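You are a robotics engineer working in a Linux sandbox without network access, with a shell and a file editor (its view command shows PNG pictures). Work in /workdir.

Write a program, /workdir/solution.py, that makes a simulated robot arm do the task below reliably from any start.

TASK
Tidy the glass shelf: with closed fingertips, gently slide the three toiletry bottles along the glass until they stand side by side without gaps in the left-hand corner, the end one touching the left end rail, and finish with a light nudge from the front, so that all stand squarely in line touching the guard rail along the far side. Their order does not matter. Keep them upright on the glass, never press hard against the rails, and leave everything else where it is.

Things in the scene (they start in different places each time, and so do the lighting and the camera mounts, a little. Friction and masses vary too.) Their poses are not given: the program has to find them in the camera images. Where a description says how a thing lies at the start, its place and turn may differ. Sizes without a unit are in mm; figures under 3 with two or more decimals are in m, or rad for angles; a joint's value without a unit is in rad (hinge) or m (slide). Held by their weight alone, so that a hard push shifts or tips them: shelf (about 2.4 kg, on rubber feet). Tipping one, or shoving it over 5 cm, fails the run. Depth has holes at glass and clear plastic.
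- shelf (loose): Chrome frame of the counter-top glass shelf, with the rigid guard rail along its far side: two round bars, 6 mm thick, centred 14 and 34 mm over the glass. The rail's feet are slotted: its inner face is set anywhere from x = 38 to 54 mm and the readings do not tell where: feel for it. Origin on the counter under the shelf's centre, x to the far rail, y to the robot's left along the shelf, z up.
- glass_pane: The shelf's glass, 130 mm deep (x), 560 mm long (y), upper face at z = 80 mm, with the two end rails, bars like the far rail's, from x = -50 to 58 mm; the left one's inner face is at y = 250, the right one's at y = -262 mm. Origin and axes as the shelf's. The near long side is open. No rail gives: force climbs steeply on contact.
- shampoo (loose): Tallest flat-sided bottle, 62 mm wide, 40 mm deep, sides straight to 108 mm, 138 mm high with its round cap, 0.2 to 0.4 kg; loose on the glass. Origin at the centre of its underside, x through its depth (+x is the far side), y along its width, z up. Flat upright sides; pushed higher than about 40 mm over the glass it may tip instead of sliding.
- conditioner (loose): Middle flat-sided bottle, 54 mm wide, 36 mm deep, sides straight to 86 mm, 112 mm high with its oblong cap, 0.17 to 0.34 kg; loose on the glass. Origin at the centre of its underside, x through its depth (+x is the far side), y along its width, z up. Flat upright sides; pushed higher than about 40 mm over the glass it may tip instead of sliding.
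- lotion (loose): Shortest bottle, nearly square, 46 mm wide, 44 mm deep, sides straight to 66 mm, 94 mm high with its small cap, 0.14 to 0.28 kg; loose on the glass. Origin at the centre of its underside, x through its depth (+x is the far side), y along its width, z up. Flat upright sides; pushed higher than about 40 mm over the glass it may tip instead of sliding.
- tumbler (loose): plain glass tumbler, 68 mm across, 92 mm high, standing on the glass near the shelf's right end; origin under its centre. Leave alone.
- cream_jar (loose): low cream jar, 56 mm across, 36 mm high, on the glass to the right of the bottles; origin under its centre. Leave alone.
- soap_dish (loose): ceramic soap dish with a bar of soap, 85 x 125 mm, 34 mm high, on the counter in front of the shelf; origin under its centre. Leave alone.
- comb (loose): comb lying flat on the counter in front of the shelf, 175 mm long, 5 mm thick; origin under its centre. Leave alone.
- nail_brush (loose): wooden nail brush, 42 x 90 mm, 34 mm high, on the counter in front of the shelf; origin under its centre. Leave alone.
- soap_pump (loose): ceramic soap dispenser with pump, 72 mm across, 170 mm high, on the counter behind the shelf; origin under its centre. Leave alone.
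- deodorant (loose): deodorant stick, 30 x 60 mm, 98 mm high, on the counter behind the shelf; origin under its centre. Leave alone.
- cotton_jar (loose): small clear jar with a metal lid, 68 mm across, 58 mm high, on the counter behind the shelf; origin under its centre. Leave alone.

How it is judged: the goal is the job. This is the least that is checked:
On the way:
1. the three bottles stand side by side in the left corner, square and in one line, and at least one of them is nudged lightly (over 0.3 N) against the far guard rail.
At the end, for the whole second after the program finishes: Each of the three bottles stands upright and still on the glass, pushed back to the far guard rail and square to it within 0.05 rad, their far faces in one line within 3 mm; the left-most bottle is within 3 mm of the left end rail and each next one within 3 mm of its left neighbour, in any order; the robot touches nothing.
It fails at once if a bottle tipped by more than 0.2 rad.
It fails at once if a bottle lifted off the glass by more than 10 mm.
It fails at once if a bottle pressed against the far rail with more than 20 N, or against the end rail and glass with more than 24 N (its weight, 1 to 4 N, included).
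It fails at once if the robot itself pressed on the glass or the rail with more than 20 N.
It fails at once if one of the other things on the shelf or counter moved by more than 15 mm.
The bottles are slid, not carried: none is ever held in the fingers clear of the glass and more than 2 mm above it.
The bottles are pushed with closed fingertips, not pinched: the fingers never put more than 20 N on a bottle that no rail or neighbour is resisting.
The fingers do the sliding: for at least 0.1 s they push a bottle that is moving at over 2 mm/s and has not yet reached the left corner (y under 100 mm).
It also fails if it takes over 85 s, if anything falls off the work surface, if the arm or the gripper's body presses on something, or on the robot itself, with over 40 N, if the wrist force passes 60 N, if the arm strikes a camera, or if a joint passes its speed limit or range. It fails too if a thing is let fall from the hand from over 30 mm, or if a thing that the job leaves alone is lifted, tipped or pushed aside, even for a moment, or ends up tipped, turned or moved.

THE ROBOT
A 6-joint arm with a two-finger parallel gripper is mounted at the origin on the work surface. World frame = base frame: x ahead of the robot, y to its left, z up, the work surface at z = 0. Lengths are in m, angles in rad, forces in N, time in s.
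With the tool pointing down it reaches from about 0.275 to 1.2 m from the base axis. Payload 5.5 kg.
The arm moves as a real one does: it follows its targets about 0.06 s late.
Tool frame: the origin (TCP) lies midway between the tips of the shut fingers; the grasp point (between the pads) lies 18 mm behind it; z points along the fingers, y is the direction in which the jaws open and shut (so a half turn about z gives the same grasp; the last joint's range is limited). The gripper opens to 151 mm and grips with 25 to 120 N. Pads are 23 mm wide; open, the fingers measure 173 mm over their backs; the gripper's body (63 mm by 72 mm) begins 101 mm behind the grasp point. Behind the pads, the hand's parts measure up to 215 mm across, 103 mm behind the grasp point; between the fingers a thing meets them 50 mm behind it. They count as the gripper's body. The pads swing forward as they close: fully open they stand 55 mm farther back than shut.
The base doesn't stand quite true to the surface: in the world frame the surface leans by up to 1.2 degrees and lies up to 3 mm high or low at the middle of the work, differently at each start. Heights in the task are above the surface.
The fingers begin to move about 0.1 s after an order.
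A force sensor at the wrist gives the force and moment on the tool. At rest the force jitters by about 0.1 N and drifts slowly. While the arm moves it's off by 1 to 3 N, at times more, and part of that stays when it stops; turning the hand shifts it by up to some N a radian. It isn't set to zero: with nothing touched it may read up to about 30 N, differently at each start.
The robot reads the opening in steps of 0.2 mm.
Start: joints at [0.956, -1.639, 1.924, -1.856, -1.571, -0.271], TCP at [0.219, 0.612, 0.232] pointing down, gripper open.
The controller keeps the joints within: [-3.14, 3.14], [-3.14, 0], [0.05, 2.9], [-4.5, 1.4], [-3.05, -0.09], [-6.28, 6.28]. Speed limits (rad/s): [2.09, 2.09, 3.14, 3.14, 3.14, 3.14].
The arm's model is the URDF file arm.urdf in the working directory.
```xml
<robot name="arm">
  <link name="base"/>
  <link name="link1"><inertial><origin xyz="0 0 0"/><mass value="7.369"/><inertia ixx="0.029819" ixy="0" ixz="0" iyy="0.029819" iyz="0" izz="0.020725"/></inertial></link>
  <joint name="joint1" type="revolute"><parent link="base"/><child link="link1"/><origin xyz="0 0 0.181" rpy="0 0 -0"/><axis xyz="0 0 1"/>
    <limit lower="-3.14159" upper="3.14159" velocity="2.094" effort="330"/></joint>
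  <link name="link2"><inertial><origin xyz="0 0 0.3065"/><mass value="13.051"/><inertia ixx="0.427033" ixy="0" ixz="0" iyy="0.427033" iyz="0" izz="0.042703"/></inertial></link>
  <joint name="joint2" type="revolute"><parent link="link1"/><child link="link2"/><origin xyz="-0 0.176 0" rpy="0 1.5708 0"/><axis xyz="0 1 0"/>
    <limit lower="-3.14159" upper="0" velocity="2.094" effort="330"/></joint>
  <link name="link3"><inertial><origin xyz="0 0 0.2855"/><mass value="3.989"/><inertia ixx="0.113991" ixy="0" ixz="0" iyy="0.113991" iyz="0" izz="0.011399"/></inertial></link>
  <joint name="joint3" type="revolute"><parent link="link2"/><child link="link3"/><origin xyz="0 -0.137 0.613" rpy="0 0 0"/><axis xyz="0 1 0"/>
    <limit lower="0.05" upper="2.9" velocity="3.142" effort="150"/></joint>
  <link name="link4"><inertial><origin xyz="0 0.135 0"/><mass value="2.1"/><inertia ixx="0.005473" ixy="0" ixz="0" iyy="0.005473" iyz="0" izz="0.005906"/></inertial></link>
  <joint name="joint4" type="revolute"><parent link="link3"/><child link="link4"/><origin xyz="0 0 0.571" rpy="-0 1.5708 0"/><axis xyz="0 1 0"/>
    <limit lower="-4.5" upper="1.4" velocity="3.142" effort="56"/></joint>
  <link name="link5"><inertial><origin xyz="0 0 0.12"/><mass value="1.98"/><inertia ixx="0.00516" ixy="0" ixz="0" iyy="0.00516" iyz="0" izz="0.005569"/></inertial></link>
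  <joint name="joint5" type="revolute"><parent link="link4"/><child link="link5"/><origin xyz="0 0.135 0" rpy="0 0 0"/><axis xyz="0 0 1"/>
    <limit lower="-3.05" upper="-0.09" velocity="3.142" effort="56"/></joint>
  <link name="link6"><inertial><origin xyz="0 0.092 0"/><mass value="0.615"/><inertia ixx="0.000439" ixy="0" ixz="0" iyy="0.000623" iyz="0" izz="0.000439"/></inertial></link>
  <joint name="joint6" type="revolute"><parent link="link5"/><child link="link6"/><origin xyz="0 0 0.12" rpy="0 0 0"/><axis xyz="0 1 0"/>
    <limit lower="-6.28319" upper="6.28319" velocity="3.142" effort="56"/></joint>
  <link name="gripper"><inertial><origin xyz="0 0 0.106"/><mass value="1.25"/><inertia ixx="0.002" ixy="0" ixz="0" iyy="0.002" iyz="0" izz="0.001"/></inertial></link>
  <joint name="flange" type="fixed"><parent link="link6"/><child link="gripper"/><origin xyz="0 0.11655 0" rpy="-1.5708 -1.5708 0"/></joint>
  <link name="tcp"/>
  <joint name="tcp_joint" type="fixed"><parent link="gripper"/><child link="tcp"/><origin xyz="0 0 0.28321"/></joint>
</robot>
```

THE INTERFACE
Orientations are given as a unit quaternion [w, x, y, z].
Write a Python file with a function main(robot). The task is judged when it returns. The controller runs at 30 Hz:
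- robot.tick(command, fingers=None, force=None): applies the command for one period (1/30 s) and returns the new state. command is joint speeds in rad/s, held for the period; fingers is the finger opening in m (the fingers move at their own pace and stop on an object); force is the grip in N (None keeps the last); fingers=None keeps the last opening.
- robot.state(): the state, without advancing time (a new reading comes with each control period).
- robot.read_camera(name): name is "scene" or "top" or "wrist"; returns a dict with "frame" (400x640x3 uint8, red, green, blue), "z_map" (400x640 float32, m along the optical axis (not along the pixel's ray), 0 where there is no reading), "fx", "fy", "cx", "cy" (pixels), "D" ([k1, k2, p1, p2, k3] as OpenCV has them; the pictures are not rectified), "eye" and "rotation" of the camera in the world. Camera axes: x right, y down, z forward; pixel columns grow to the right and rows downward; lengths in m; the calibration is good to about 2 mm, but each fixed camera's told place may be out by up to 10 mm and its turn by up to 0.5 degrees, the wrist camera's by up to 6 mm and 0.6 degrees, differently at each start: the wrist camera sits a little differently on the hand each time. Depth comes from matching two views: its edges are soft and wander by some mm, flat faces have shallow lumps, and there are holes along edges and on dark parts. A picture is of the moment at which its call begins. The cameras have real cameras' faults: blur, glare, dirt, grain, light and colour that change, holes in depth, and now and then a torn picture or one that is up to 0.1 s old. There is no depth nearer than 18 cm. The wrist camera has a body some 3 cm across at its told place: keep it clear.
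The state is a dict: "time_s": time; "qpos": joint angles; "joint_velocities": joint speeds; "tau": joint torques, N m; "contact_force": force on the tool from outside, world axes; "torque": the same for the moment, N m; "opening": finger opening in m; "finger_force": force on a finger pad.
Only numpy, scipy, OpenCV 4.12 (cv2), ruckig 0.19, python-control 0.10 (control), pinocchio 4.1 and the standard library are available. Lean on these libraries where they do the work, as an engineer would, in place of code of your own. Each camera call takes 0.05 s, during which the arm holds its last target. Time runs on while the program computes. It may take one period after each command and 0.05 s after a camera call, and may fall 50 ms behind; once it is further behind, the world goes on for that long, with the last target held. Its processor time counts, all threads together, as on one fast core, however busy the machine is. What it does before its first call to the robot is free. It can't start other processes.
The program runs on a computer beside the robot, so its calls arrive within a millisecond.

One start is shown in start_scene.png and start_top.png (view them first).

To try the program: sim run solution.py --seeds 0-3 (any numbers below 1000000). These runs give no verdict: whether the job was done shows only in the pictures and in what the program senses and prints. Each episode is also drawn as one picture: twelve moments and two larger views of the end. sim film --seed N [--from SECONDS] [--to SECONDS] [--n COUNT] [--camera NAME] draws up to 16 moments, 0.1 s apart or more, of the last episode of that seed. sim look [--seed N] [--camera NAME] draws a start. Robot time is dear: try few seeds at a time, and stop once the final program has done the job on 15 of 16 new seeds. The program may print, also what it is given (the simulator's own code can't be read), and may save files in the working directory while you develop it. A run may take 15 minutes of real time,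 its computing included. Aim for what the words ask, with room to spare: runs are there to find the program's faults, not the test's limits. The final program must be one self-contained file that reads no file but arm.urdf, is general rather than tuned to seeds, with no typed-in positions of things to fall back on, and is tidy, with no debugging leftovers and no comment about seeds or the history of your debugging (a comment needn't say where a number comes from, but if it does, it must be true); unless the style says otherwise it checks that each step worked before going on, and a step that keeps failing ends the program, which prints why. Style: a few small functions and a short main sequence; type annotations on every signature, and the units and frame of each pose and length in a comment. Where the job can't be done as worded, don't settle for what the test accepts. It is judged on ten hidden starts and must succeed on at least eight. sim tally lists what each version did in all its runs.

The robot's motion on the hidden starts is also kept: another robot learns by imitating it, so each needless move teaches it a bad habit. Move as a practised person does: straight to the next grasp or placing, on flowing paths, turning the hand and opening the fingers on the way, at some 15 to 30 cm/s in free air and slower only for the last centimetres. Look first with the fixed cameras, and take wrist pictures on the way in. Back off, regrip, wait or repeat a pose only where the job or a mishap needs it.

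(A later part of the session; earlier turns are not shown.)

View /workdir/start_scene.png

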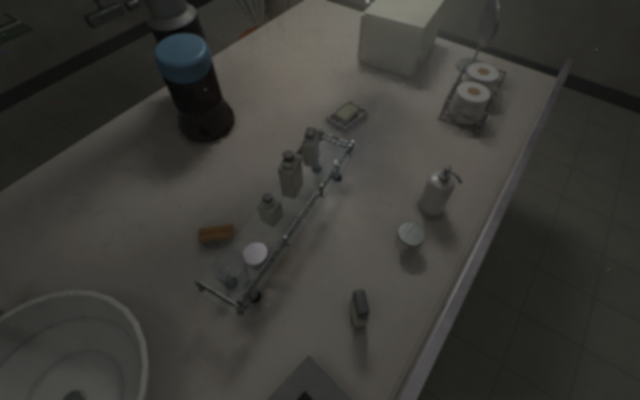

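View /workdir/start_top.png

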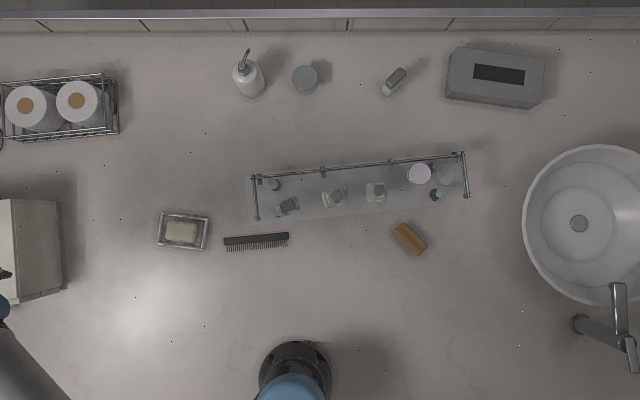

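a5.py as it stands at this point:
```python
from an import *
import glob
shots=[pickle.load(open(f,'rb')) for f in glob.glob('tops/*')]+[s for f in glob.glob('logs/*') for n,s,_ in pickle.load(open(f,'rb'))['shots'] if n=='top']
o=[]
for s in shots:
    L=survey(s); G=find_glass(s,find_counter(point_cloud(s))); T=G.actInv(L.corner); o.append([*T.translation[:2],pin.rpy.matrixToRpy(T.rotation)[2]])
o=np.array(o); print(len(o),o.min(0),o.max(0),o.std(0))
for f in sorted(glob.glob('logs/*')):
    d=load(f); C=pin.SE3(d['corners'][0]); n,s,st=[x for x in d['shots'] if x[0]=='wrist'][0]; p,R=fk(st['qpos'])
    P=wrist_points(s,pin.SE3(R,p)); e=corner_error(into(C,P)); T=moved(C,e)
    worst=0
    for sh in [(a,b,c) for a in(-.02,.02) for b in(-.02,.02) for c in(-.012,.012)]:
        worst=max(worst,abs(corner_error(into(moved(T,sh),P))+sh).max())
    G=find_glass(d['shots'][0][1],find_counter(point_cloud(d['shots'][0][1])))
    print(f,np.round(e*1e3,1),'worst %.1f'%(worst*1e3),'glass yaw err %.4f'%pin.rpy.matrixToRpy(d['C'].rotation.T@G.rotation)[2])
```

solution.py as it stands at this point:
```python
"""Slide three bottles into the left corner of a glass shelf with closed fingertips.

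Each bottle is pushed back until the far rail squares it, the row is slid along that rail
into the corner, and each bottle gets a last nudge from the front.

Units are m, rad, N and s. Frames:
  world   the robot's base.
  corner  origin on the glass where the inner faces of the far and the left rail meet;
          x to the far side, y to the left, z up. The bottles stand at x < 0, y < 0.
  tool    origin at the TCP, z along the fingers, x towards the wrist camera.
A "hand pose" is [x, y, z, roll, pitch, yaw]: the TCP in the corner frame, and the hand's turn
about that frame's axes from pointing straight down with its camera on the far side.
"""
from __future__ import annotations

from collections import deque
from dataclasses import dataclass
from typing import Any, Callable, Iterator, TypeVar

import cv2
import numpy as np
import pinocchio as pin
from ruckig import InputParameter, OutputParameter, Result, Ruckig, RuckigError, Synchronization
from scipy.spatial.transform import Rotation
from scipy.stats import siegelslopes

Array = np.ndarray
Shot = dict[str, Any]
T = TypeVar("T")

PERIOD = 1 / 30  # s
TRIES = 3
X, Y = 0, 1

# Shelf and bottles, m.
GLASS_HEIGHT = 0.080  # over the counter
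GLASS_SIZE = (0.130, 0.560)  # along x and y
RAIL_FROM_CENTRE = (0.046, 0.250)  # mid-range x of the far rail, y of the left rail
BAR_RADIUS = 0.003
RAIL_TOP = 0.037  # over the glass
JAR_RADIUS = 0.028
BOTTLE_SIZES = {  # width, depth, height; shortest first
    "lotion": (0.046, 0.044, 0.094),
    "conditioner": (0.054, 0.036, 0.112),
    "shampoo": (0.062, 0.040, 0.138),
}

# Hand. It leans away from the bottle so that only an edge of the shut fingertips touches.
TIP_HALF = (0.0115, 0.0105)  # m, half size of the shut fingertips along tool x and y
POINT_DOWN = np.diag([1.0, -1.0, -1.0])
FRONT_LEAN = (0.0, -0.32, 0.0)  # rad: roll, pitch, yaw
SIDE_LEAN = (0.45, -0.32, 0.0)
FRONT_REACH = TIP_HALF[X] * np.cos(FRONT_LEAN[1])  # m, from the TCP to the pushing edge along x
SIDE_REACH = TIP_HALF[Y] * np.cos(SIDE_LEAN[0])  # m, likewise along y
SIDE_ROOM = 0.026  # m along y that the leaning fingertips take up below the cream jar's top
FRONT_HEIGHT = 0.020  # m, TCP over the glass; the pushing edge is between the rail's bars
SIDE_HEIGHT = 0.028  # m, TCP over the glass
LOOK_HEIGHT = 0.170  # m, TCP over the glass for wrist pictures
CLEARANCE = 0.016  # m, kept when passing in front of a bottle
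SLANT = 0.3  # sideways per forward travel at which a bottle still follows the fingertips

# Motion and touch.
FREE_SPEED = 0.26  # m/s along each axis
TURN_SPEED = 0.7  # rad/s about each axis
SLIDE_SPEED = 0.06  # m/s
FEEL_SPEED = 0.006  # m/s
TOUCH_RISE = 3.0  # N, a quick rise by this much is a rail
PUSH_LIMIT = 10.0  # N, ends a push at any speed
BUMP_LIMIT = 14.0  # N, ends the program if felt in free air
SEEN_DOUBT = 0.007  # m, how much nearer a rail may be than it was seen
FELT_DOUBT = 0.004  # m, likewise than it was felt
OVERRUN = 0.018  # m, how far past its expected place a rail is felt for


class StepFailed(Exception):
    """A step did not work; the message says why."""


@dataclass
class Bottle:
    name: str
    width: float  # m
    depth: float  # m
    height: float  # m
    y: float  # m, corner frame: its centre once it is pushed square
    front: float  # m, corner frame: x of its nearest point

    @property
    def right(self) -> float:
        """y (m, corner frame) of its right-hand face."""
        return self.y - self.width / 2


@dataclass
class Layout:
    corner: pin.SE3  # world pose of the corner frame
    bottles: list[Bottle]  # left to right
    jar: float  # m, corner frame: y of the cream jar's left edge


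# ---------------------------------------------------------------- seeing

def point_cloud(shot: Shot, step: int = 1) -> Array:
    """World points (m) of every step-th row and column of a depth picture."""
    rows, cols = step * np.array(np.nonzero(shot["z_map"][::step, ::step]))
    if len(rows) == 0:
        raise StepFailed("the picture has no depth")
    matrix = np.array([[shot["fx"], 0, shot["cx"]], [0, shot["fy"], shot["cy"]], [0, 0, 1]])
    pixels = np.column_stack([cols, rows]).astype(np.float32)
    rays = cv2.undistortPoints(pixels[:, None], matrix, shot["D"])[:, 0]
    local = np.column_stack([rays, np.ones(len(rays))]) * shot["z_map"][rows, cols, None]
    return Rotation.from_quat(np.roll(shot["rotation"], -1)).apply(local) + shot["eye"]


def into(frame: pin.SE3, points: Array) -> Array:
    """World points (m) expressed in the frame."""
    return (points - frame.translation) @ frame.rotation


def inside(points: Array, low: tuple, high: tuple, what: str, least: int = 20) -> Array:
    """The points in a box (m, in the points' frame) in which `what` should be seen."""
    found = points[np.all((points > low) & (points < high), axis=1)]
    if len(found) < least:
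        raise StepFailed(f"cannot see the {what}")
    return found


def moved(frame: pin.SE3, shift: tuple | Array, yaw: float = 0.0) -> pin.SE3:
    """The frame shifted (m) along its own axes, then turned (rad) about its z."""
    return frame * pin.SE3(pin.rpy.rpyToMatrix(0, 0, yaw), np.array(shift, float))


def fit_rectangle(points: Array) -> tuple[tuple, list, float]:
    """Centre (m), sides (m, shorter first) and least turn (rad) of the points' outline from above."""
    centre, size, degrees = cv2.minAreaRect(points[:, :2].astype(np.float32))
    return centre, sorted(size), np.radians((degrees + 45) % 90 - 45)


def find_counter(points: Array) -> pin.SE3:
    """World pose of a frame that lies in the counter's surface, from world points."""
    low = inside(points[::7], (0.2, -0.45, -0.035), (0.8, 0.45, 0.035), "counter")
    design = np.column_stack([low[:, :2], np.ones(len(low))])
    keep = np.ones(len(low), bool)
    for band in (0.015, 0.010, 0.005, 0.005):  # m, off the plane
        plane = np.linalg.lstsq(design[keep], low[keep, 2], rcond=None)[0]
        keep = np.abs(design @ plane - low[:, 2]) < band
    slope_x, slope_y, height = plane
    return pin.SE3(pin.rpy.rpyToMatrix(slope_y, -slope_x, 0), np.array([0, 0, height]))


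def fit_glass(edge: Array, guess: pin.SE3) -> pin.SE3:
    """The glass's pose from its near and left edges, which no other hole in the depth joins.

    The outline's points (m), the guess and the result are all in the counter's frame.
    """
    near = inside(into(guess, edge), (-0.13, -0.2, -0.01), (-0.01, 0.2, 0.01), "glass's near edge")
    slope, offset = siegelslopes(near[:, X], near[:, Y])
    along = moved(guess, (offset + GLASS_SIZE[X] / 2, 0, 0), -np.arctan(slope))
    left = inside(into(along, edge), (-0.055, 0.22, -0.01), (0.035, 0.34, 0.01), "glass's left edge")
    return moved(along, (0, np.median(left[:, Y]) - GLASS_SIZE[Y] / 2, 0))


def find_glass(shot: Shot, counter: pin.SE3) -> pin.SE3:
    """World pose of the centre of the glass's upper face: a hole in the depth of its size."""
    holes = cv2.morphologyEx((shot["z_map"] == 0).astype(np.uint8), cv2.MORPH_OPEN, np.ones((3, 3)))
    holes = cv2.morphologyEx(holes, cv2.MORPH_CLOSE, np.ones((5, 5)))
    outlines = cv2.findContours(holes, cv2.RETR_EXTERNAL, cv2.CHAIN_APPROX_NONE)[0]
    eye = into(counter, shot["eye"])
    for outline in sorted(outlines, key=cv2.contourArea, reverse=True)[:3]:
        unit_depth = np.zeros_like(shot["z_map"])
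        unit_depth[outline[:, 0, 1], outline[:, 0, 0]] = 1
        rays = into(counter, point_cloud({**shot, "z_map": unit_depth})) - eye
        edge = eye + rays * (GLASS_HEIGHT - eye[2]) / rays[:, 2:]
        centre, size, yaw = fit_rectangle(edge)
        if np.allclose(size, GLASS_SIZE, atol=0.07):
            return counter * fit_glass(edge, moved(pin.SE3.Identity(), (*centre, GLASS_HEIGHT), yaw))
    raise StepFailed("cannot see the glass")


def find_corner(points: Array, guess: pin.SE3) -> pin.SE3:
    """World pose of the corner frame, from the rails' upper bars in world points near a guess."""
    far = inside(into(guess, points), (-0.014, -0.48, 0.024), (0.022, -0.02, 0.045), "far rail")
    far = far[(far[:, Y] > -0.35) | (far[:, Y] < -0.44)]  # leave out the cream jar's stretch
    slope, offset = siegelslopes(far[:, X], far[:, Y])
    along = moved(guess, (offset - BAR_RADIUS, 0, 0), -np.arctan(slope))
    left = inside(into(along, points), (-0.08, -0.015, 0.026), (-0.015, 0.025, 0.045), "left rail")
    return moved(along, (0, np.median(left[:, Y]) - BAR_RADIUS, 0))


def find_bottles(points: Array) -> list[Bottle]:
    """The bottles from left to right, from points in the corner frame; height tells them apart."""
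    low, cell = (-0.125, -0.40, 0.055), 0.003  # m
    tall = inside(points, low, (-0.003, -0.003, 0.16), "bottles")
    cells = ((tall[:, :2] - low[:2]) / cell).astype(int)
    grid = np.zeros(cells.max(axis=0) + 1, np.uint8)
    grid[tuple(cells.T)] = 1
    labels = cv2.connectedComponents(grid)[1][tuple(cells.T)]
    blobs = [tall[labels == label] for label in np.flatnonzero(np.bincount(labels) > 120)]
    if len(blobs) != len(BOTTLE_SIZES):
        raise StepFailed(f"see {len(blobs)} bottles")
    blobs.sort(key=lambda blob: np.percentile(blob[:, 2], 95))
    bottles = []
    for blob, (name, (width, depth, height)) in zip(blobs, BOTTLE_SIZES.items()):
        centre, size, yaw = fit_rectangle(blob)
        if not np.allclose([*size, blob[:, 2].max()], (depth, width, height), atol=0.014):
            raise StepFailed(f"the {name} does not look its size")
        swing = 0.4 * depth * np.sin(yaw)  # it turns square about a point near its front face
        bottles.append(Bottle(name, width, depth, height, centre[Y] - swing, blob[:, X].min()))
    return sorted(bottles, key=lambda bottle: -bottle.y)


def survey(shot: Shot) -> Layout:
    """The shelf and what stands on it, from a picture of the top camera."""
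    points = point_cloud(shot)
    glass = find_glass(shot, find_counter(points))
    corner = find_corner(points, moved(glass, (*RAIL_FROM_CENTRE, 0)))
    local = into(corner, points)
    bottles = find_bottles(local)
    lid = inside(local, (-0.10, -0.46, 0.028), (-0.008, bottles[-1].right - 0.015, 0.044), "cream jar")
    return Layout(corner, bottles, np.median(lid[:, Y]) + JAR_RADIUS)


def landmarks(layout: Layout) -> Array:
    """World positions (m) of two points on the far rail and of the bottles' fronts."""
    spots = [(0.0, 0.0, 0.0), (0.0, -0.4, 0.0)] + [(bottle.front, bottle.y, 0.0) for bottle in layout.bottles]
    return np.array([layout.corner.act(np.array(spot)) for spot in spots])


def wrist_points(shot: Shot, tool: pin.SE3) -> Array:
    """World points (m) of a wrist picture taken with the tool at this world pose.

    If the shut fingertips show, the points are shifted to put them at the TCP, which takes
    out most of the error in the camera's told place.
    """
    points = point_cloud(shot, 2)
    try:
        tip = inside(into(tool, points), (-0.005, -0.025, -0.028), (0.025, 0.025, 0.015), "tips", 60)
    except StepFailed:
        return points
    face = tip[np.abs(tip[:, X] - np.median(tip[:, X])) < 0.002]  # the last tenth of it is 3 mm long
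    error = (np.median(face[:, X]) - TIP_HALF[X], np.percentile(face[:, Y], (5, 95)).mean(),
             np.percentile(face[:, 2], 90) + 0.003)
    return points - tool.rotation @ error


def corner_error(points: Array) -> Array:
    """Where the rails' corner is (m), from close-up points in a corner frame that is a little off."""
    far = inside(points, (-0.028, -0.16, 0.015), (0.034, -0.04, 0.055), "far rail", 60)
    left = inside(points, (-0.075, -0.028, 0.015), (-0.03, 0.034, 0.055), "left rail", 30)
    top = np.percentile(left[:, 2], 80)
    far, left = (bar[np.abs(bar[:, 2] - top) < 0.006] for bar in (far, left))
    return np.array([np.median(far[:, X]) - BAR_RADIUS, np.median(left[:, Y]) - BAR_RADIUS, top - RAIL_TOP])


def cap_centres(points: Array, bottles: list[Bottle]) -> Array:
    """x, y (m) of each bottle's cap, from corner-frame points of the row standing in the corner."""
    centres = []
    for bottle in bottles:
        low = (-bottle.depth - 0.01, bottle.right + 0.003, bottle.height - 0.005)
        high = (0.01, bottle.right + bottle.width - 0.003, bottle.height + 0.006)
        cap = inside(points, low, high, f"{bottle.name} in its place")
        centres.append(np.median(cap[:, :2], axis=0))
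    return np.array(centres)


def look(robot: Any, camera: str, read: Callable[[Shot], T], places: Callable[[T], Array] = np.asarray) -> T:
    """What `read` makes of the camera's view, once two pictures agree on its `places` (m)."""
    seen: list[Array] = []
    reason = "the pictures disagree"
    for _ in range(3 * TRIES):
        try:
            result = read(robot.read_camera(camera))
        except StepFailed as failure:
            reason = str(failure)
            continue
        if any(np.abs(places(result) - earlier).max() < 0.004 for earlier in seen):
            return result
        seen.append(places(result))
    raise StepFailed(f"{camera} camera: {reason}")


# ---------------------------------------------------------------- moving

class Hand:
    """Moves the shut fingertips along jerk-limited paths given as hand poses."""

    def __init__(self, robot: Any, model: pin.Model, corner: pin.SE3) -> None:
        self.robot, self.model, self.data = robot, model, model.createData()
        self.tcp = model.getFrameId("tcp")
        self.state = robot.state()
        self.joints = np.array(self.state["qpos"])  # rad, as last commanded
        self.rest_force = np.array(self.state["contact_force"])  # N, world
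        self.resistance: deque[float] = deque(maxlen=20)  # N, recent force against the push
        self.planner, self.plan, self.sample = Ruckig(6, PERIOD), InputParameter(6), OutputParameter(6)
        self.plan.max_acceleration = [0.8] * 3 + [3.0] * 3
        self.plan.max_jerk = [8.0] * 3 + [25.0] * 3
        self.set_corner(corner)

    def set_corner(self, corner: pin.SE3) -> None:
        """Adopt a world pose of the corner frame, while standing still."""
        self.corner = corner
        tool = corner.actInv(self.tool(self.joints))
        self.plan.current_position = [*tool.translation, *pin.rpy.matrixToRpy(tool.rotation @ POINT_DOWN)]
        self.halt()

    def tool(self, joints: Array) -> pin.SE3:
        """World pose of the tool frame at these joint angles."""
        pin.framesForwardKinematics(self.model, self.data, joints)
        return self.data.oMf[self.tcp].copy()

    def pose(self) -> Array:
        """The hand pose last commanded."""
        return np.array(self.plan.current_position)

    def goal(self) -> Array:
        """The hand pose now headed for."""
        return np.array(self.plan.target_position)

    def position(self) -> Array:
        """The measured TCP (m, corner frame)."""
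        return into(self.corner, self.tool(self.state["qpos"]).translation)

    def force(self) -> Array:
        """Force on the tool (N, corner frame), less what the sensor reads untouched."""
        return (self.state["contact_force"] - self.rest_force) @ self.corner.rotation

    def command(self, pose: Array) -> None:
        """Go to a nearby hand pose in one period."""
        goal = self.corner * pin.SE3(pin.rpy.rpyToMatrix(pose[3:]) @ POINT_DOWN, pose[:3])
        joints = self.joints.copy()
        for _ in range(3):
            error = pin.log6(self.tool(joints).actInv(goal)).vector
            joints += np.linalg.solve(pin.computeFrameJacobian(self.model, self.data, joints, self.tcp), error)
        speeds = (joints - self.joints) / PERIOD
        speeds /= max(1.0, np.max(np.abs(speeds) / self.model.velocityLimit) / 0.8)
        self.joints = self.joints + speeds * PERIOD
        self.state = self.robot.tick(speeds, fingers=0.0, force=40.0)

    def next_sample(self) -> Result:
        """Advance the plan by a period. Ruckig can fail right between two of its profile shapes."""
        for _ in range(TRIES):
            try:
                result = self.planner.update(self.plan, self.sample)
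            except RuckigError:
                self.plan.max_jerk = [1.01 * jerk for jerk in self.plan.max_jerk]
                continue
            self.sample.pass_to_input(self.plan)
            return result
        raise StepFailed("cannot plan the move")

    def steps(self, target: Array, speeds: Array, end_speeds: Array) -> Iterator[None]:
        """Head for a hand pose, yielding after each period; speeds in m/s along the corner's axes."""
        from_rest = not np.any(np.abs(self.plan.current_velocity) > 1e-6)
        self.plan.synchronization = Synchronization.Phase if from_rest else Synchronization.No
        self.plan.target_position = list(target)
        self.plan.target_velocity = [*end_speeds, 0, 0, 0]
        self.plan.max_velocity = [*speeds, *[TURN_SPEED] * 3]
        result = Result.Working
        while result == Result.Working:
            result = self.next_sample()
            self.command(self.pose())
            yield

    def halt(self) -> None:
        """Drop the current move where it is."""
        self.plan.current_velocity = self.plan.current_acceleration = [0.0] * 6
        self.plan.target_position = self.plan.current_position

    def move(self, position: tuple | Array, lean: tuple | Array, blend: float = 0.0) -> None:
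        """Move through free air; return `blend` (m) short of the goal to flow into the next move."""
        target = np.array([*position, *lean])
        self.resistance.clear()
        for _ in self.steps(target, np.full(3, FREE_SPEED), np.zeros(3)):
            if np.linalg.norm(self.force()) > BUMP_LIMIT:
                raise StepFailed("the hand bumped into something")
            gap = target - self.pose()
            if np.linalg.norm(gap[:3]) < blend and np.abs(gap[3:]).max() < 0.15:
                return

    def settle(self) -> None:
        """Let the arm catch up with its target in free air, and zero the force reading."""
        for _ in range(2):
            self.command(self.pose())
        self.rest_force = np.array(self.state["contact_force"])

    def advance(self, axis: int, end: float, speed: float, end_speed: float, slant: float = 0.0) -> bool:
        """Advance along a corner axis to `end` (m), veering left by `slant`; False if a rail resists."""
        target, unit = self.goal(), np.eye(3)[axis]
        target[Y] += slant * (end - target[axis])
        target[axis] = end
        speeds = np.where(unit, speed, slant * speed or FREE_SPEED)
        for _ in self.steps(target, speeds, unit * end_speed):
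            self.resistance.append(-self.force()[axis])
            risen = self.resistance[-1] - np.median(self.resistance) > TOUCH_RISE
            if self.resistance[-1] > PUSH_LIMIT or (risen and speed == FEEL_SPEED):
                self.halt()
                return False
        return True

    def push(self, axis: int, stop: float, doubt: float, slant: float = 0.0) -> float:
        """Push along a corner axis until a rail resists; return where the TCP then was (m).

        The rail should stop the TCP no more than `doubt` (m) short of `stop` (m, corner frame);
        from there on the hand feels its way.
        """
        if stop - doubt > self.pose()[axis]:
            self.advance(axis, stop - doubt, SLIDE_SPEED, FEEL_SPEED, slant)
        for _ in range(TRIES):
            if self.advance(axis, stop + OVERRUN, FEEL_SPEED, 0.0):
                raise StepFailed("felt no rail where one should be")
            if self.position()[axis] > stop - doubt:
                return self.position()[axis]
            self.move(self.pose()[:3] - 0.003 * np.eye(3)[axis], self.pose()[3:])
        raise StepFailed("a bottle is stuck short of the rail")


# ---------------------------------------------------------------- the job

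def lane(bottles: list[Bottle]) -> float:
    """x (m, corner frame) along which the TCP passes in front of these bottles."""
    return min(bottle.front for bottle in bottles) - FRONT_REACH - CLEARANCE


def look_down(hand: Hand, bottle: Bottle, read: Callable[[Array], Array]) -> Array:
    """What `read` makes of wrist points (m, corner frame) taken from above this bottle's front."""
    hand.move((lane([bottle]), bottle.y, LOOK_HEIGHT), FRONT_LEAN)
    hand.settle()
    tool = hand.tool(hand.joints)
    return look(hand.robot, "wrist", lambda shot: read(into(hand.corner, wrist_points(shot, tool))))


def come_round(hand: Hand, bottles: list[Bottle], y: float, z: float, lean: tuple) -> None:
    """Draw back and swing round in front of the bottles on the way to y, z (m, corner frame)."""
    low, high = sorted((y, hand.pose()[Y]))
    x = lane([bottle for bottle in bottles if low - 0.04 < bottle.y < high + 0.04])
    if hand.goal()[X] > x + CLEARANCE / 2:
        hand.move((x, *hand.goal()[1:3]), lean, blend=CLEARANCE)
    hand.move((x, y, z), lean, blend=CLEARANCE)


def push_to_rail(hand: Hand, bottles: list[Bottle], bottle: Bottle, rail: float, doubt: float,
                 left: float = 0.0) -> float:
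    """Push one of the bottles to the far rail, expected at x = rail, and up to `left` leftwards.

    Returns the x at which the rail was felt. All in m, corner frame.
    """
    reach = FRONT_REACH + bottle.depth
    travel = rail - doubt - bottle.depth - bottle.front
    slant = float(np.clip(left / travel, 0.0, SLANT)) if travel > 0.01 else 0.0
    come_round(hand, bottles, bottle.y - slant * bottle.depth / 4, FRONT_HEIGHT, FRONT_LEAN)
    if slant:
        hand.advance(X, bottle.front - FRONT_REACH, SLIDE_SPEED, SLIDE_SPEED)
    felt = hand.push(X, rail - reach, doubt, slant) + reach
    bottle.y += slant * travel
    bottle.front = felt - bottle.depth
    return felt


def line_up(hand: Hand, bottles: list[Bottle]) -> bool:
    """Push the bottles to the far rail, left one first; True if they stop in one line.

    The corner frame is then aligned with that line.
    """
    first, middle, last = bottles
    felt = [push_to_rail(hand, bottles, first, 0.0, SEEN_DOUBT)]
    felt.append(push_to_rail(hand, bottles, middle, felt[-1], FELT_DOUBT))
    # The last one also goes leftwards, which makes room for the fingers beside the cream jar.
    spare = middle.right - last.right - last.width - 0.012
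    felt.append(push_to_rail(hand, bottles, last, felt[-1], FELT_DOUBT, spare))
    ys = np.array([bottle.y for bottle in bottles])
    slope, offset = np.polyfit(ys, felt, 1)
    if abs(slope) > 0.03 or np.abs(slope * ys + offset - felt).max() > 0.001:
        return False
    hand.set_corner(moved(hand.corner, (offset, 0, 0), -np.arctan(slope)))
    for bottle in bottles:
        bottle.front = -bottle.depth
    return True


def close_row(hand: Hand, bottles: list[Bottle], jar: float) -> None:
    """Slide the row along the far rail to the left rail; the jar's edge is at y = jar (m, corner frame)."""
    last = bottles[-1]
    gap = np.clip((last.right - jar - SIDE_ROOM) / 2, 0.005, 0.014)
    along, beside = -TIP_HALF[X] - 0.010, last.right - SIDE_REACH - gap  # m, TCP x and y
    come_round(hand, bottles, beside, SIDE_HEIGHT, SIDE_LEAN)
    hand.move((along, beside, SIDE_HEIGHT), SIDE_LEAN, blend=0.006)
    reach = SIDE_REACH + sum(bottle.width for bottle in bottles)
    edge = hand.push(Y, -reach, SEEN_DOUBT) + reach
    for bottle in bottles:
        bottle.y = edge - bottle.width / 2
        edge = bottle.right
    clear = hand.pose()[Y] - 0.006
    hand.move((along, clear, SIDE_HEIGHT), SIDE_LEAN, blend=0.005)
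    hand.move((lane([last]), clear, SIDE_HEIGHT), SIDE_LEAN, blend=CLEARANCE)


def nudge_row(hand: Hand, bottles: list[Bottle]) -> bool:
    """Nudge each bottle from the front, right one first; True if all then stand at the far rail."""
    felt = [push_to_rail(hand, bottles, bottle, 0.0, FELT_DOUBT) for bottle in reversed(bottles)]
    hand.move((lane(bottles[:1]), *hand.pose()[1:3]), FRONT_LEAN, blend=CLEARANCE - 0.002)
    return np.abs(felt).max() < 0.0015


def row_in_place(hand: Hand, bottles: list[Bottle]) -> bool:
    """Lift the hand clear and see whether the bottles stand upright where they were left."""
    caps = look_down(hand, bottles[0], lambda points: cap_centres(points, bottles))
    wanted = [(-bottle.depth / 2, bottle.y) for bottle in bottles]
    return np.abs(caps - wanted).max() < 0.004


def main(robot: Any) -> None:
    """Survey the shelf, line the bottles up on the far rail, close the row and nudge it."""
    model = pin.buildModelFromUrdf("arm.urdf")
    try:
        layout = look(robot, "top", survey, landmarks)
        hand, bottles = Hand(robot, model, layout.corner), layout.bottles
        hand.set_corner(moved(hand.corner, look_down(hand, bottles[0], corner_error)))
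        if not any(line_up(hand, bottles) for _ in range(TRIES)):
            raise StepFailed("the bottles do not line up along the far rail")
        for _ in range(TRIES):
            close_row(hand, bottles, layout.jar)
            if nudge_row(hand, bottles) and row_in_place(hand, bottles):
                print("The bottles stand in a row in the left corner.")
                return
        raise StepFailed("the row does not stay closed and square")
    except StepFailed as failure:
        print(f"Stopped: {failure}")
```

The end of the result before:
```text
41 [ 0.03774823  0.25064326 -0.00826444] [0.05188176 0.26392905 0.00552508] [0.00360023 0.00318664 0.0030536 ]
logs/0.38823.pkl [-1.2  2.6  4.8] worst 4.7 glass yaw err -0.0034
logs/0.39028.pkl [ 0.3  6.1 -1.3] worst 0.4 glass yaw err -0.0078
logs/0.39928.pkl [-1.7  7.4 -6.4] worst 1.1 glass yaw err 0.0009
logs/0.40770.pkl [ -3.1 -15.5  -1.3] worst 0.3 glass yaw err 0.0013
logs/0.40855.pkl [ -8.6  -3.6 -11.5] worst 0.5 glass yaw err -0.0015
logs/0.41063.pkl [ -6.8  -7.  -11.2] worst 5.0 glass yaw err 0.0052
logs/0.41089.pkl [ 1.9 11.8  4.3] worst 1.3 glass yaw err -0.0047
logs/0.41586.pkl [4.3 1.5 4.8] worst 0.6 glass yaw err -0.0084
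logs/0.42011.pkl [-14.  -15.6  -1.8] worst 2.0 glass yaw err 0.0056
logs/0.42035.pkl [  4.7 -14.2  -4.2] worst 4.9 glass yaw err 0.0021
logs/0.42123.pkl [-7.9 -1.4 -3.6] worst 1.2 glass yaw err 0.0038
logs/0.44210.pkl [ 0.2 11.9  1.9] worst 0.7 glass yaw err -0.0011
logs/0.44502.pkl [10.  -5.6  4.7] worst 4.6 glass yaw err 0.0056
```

```bash
cd /workdir; python3 - <<'E'
s=open('solution.py').read()
def rep(a,b):
    global s
    assert s.count(a)==1,a
    s=s.replace(a,b)
rep("np.median(left[:, Y]) - GLASS_SIZE","np.percentile(left[:, Y], 85) - GLASS_SIZE")
a=s.index('    far = inside(points, (-0.028'); b=s.index('def cap_centres')
s=s[:a]+'''    error = np.zeros(3)
    for _ in range(2):  # the second time with the search boxes centred on the rails
        far = inside(points - error, (-0.028, -0.16, 0.015), (0.034, -0.04, 0.055), "far rail", 60)
        left = inside(points - error, (-0.075, -0.028, 0.015), (-0.03, 0.034, 0.055), "left rail", 30)
        top = np.percentile(left[:, 2], 80)
        far, left = (bar[np.abs(bar[:, 2] - top) < 0.006] for bar in (far, left))
        error += (np.median(far[:, X]) - BAR_RADIUS, np.median(left[:, Y]) - BAR_RADIUS, top - RAIL_TOP)
    return error


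'''+s[b:]
open('solution.py','w').write(s)
E
python3 a5.py
```

```text
41 [ 0.03772449  0.24967975 -0.00781419] [0.05188025 0.25410731 0.00558411] [0.00359242 0.00094979 0.00298301]
logs/0.38823.pkl [-1.2  2.2  4.8] worst 0.5 glass yaw err -0.0034
logs/0.39028.pkl [ 0.1  6.1 -1.6] worst 0.0 glass yaw err -0.0078
logs/0.39928.pkl [-1.8  7.4 -6.6] worst 0.1 glass yaw err 0.0009
logs/0.40770.pkl [ -3.2 -15.5  -1.3] worst 0.0 glass yaw err 0.0013
logs/0.40855.pkl [ -8.6  -3.6 -11.8] worst 0.1 glass yaw err -0.0015
logs/0.41063.pkl [ -6.8  -7.  -11.4] worst 0.3 glass yaw err 0.0052
logs/0.41089.pkl [ 1.7 11.8  4.3] worst 0.0 glass yaw err -0.0047
logs/0.41586.pkl [4.3 1.5 4.9] worst 0.1 glass yaw err -0.0084
logs/0.42011.pkl [-14.  -15.6  -1.8] worst 0.0 glass yaw err 0.0056
logs/0.42035.pkl [  4.7 -14.2  -4.7] worst 0.3 glass yaw err 0.0021
logs/0.42123.pkl [-7.9 -1.4 -3.6] worst 0.0 glass yaw err 0.0038
logs/0.44210.pkl [ 0.2 12.   2.1] worst 0.0 glass yaw err -0.0011
logs/0.44502.pkl [10.  -5.6  4.7] worst 0.1 glass yaw err 0.0056
```

```bash
cd /workdir; python3 - <<'E'
s=open('solution.py').read()
a=s.index('def find_corner'); b=s.index('def find_bottles')
s=s[:a]+'''def find_corner(points: Array, glass: pin.SE3) -> pin.SE3:
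    """World pose of the corner frame, from the rails' upper bars in world points."""
    guess = moved(glass, (*RAIL_FROM_CENTRE, 0))
    local = into(guess, points)
    far = inside(local, (-0.014, -0.35, 0.024), (0.022, -0.02, 0.045), "far rail")
    left = inside(local, (-0.08, -0.015, 0.024), (-0.02, 0.02, 0.045), "left rail")
    return moved(guess, (np.median(far[:, X]) - BAR_RADIUS, np.median(left[:, Y]) - BAR_RADIUS, 0))


'''+s[b:]
s=s.replace('''    glass = find_glass(shot, find_counter(points))
    corner = find_corner(points, moved(glass, (*RAIL_FROM_CENTRE, 0)))
''','''    corner = find_corner(points, find_glass(shot, find_counter(points)))
''')
s=s.replace("  # the last tenth of it is 3 mm long","").replace("np.percentile(face[:, 2], 90) + 0.003)","np.percentile(face[:, 2], 90) + 0.003)  # the face's last tenth is about 3 mm long")
s=s.replace("    def halt(self)","    def halt(self)").replace("        self.plan.max_acceleration = [0.8] * 3 + [3.0] * 3\n        self.plan.max_jerk = [8.0] * 3 + [25.0] * 3\n","        self.plan.max_acceleration = [0.8] * 3 + [3.0] * 3  # m/s^2, rad/s^2\n        self.plan.max_jerk = [8.0] * 3 + [25.0] * 3  # m/s^3, rad/s^3\n")
s=s.replace('''"""Move through free air; return `blend` (m) short of the goal to flow into the next move."""''','''"""Move through free air to a TCP position (m, corner frame) and lean (rad).

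        Returns `blend` (m) short of the goal, so as to flow into the next move.
        """''')
s=s.replace("last.width - 0.012\n","last.width - 0.012  # m along y\n")
open('solution.py','w').write(s)
E
python3 a5.py | head -1; sim run solution.py --seeds 200-207
```

```text
41 [0.03726704 0.24929189 0.        ] [5.21331857e-02 2.54424840e-01 3.18077812e-17] [3.45409271e-03 1.12084453e-03 7.00724419e-18]
seed 200: ran (25.52 s, 0.06 s of it while the program computed)
  peaks (forces smoothed over 0.04 s; joint_speed as a share of its limit): {'wrist_N': 8.1, 'joint_speed': 0.36}
  printed:
    The bottles stand in a row in the left corner.
seed 201: ran (26.83 s, 0.17 s of it while the program computed)
  peaks (forces smoothed over 0.04 s; joint_speed as a share of its limit): {'wrist_N': 8.29, 'joint_speed': 0.37}
  printed:
    The bottles stand in a row in the left corner.
seed 202: ran (25.27 s)
  peaks (forces smoothed over 0.04 s; joint_speed as a share of its limit): {'wrist_N': 7.81, 'joint_speed': 0.33}
  printed:
    The bottles stand in a row in the left corner.
seed 203: ran (25.25 s, 0.12 s of it while the program computed)
  peaks (forces smoothed over 0.04 s; joint_speed as a share of its limit): {'wrist_N': 9.25, 'joint_speed': 0.52}
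  printed:
    The bottles stand in a row in the left corner.
seed 204: ran (25.27 s)
  peaks (forces smoothed over 0.04 s; joint_speed as a share of its limit): {'wrist_N': 7.45, 'joint_speed': 0.38}
  printed:
    The bottles stand in a row in the left corner.
seed 205: ran (25.98 s, 0.05 s of it while the program computed)
  peaks (forces smoothed over 0.04 s; joint_speed as a share of its limit): {'wrist_N': 7.8, 'joint_speed': 0.38}
  printed:
    The bottles stand in a row in the left corner.
seed 206: ran (25.43 s)
  peaks (forces smoothed over 0.04 s; joint_speed as a share of its limit): {'wrist_N': 8.82, 'joint_speed': 0.49}
  printed:
    The bottles stand in a row in the left corner.
seed 207: ran (25.89 s, 0.06 s of it while the program computed)
  peaks (forces smoothed over 0.04 s; joint_speed as a share of its limit): {'wrist_N': 6.91, 'joint_speed': 0.45}
  printed:
    The bottles stand in a row in the left corner.
seed 200 drawn, picture: /workdir/pics/film_40_200.png
seed 201 drawn, picture: /workdir/pics/film_40_201.png
seed 202 drawn, picture: /workdir/pics/film_40_202.png
seed 203 drawn, picture: /workdir/pics/film_40_203.png
seed 204 drawn, picture: /workdir/pics/film_40_204.png
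seed 205 drawn, picture: /workdir/pics/film_40_205.png
seed 206 drawn, picture: /workdir/pics/film_40_206.png
seed 207 drawn, picture: /workdir/pics/film_40_207.png
8 run
```

```bash
cd /workdir; sim run solution.py --seeds 208-215 | grep -v -e drawn -e printed; cat > mont.py <<'E'
import cv2,glob,numpy as np
r=[];t=[]
for s in range(200,216):
    im=cv2.imread(glob.glob(f'pics/film_*_{s}.png')[0])
    w=im[770:940,220:560]; w=cv2.normalize(cv2.resize(w,None,fx=1.4,fy=1.4,interpolation=cv2.INTER_CUBIC),None,0,255,cv2.NORM_MINMAX); cv2.putText(w,str(s),(5,20),0,.6,(0,0,255)); r.append(w)
cv2.imwrite('m.png',np.vstack([np.hstack(r[i:i+4]) for i in range(0,16,4)]))
E
python3 mont.py
```

View /workdir/m.png

```text
seed 208: ran (25.68 s, 0.05 s of it while the program computed)
  peaks (forces smoothed over 0.04 s; joint_speed as a share of its limit): {'wrist_N': 8.98, 'joint_speed': 0.36}
    The bottles stand in a row in the left corner.
seed 209: ran (25.51 s, 0.38 s of it while the program computed)
  peaks (forces smoothed over 0.04 s; joint_speed as a share of its limit): {'wrist_N': 8.78, 'joint_speed': 0.37}
    The bottles stand in a row in the left corner.
seed 210: ran (24.94 s, 0.07 s of it while the program computed)
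  peaks (forces smoothed over 0.04 s; joint_speed as a share of its limit): {'wrist_N': 8.9, 'joint_speed': 0.38}
    The bottles stand in a row in the left corner.
seed 211: ran (25.12 s, 0.05 s of it while the program computed)
  peaks (forces smoothed over 0.04 s; joint_speed as a share of its limit): {'wrist_N': 8.11, 'joint_speed': 0.43}
    The bottles stand in a row in the left corner.
seed 212: ran (25.67 s)
  peaks (forces smoothed over 0.04 s; joint_speed as a share of its limit): {'wrist_N': 9.91, 'joint_speed': 0.37}
    The bottles stand in a row in the left corner.
seed 213: ran (24.8 s)
  peaks (forces smoothed over 0.04 s; joint_speed as a share of its limit): {'wrist_N': 8.02, 'joint_speed': 0.44}
    The bottles stand in a row in the left corner.
seed 214: ran (25.87 s)
  peaks (forces smoothed over 0.04 s; joint_speed as a share of its limit): {'wrist_N': 7.17, 'joint_speed': 0.39}
    The bottles stand in a row in the left corner.
seed 215: ran (27.17 s, 0.1 s of it while the program computed)
  peaks (forces smoothed over 0.04 s; joint_speed as a share of its limit): {'wrist_N': 7.34, 'joint_speed': 0.33}
    The bottles stand in a row in the left corner.
8 run
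```

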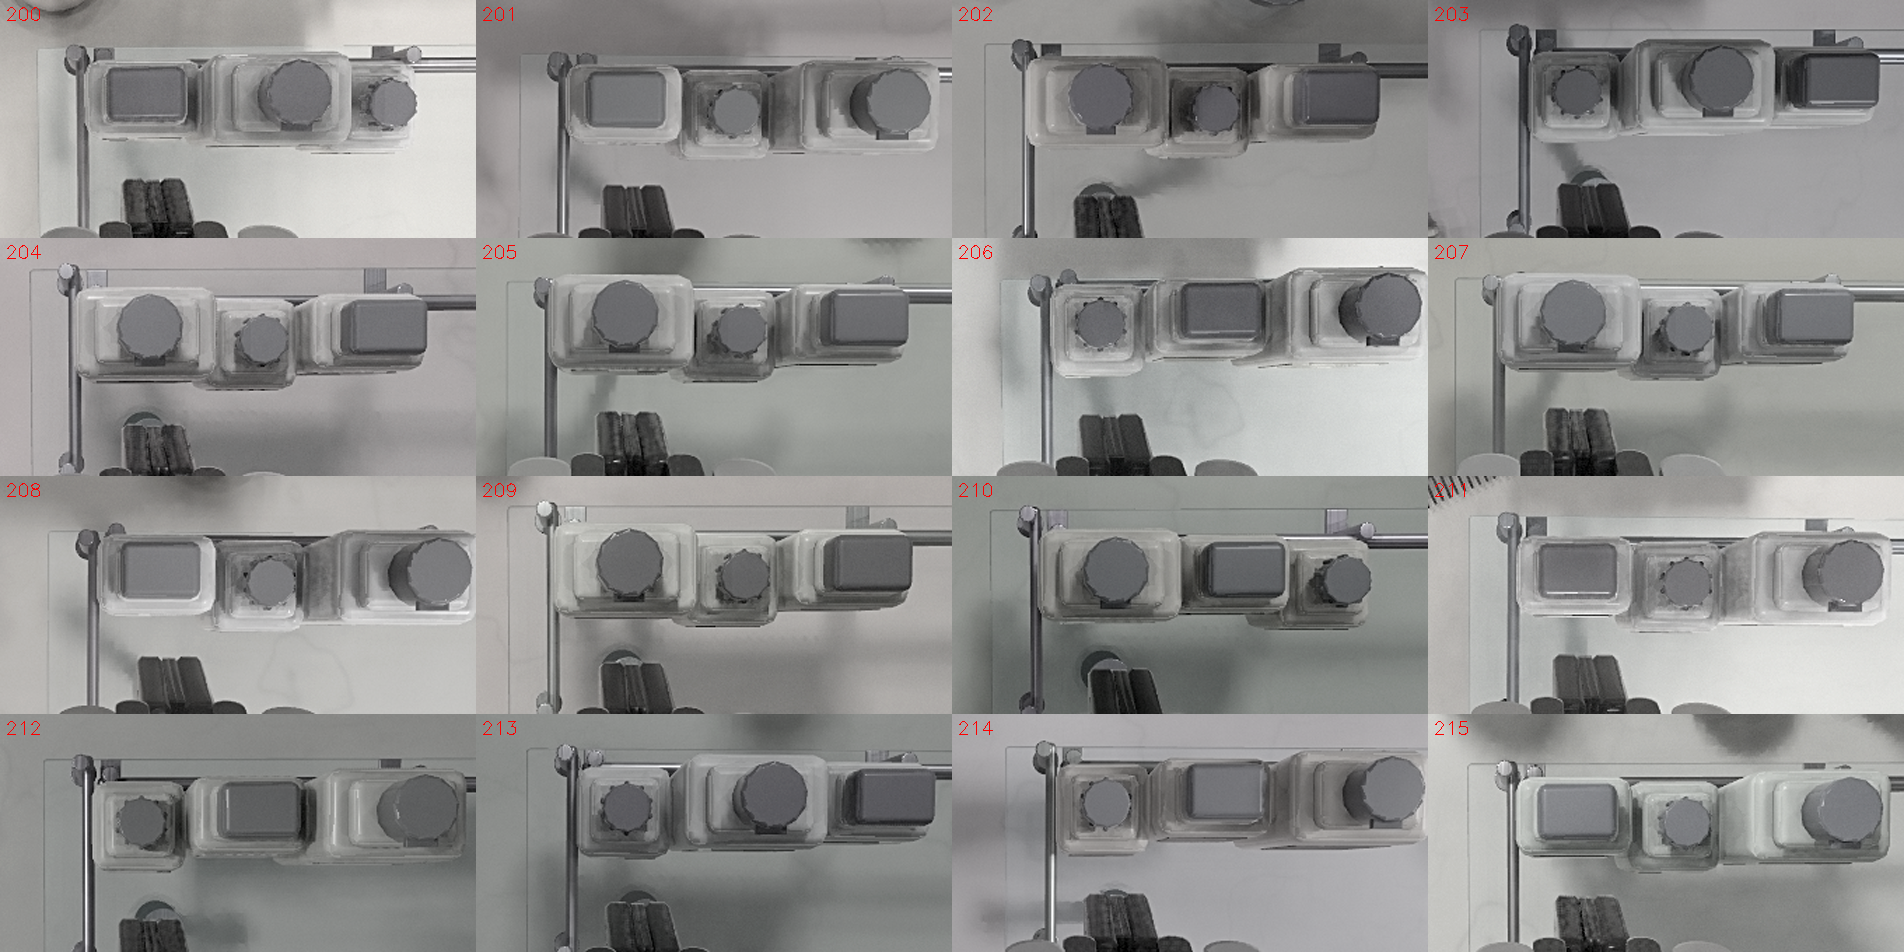

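```bash
cd /workdir; for s in $(seq 200 215); do sim film --seed $s --n 2 --camera top; done > films.txt; head -2 films.txt; python3 - <<'E'
import cv2,re,numpy as np
fs=re.findall(r'/workdir/\S+png',open('films.txt').read()); r=[]
for f in fs:
    im=cv2.imread(f,0); h,w=im.shape; a,b=im[:,:w//2],im[:,w//2:w//2*2]
    n=lambda x:np.clip((x-x.mean())/x.std()*35+130,0,255).astype(np.uint8)
    cut=lambda x:n(x[int(h*.08):int(h*.72),int(w/2*.2):int(w/2*.85)].astype(float))
    a,b=cut(a),cut(b); r.append(cv2.resize(np.dstack([b,b,a]),(480,296),interpolation=cv2.INTER_CUBIC))
print(h,w,len(r))
cv2.imwrite('m.png',np.vstack([np.hstack(r[i:i+4]) for i in range(0,16,4)]))
E
sim tally solution.py; grep -n "print(" solution.py; python3 -m pyflakes solution.py 2>&1 | head -3
```

View /workdir/m.png

```text
picture: /workdir/pics/part_0_200.png
picture: /workdir/pics/part_1_201.png
450 1200 16
version 1, cap.py: 1 runs, on seeds 0; peak wrist force 0 N, highest fall 0 mm, largest shift of a thing to be left alone 0 mm
version 2, ex1.py: 1 runs, on seeds 0; peak wrist force 1 N, highest fall 0 mm, largest shift of a thing to be left alone 0 mm
version 3, cap.py: 16 runs, on seeds 0-15; peak wrist force 0 N, highest fall 0 mm, largest shift of a thing to be left alone 0 mm
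version 4, dev.py: 1 runs, on seeds 0; peak wrist force 9 N, highest fall 0 mm, largest shift of a thing to be left alone 0 mm
version 5, dev.py: 4 runs, on seeds 1-4; peak wrist force 10 N, highest fall 0 mm, largest shift of a thing to be left alone 0 mm
version 6, dev.py: 8 runs, on seeds 100-107; peak wrist force 9 N, highest fall 0 mm, largest shift of a thing to be left alone 0 mm
version 7, dev.py: 1 runs, on seeds 103; peak wrist force 8 N, highest fall 0 mm, largest shift of a thing to be left alone 0 mm
version 8, solution.py as it stands: 16 runs, on seeds 200-215; peak wrist force 10 N, highest fall 0 mm, largest shift of a thing to be left alone 0 mm
527:                print("The bottles stand in a row in the left corner.")
531:        print(f"Stopped: {failure}")
```

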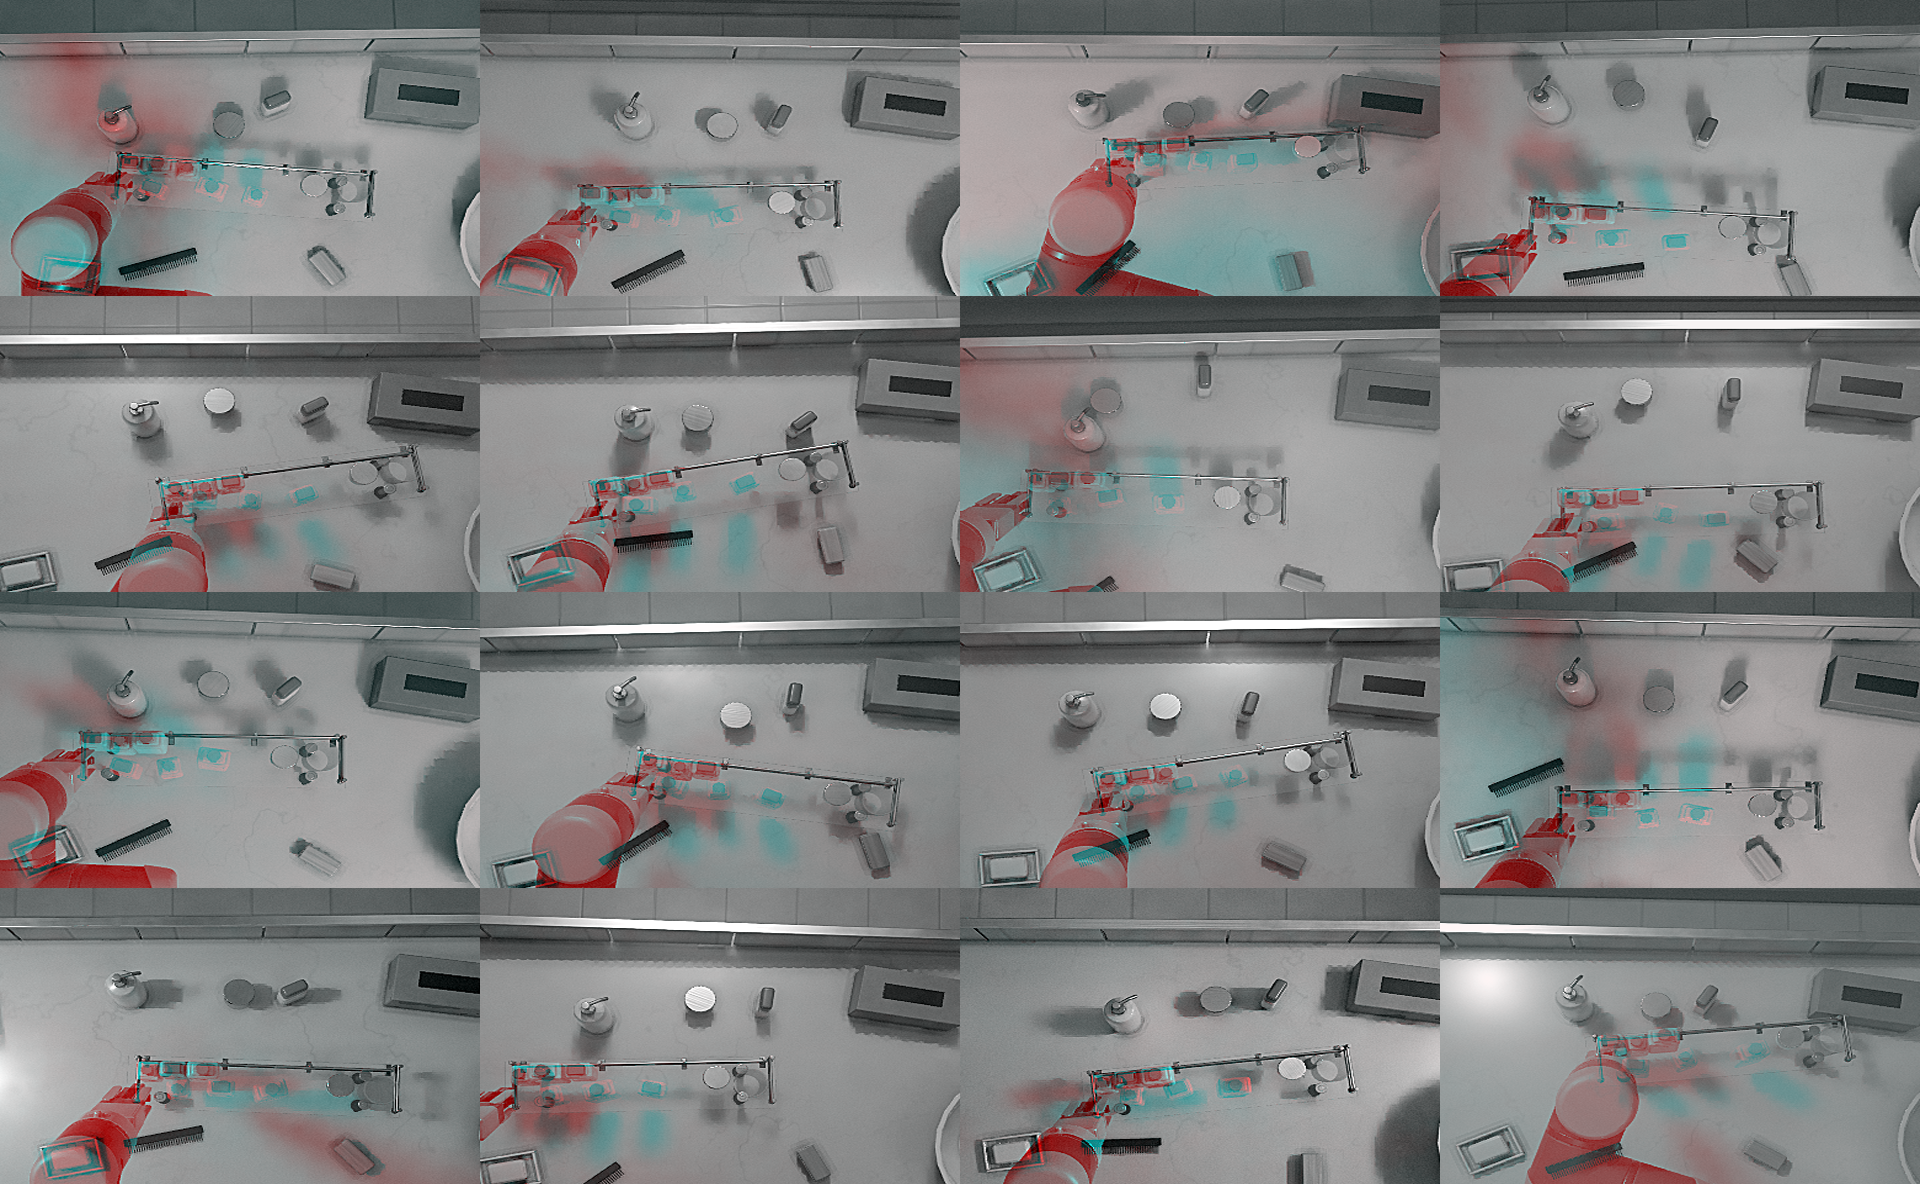

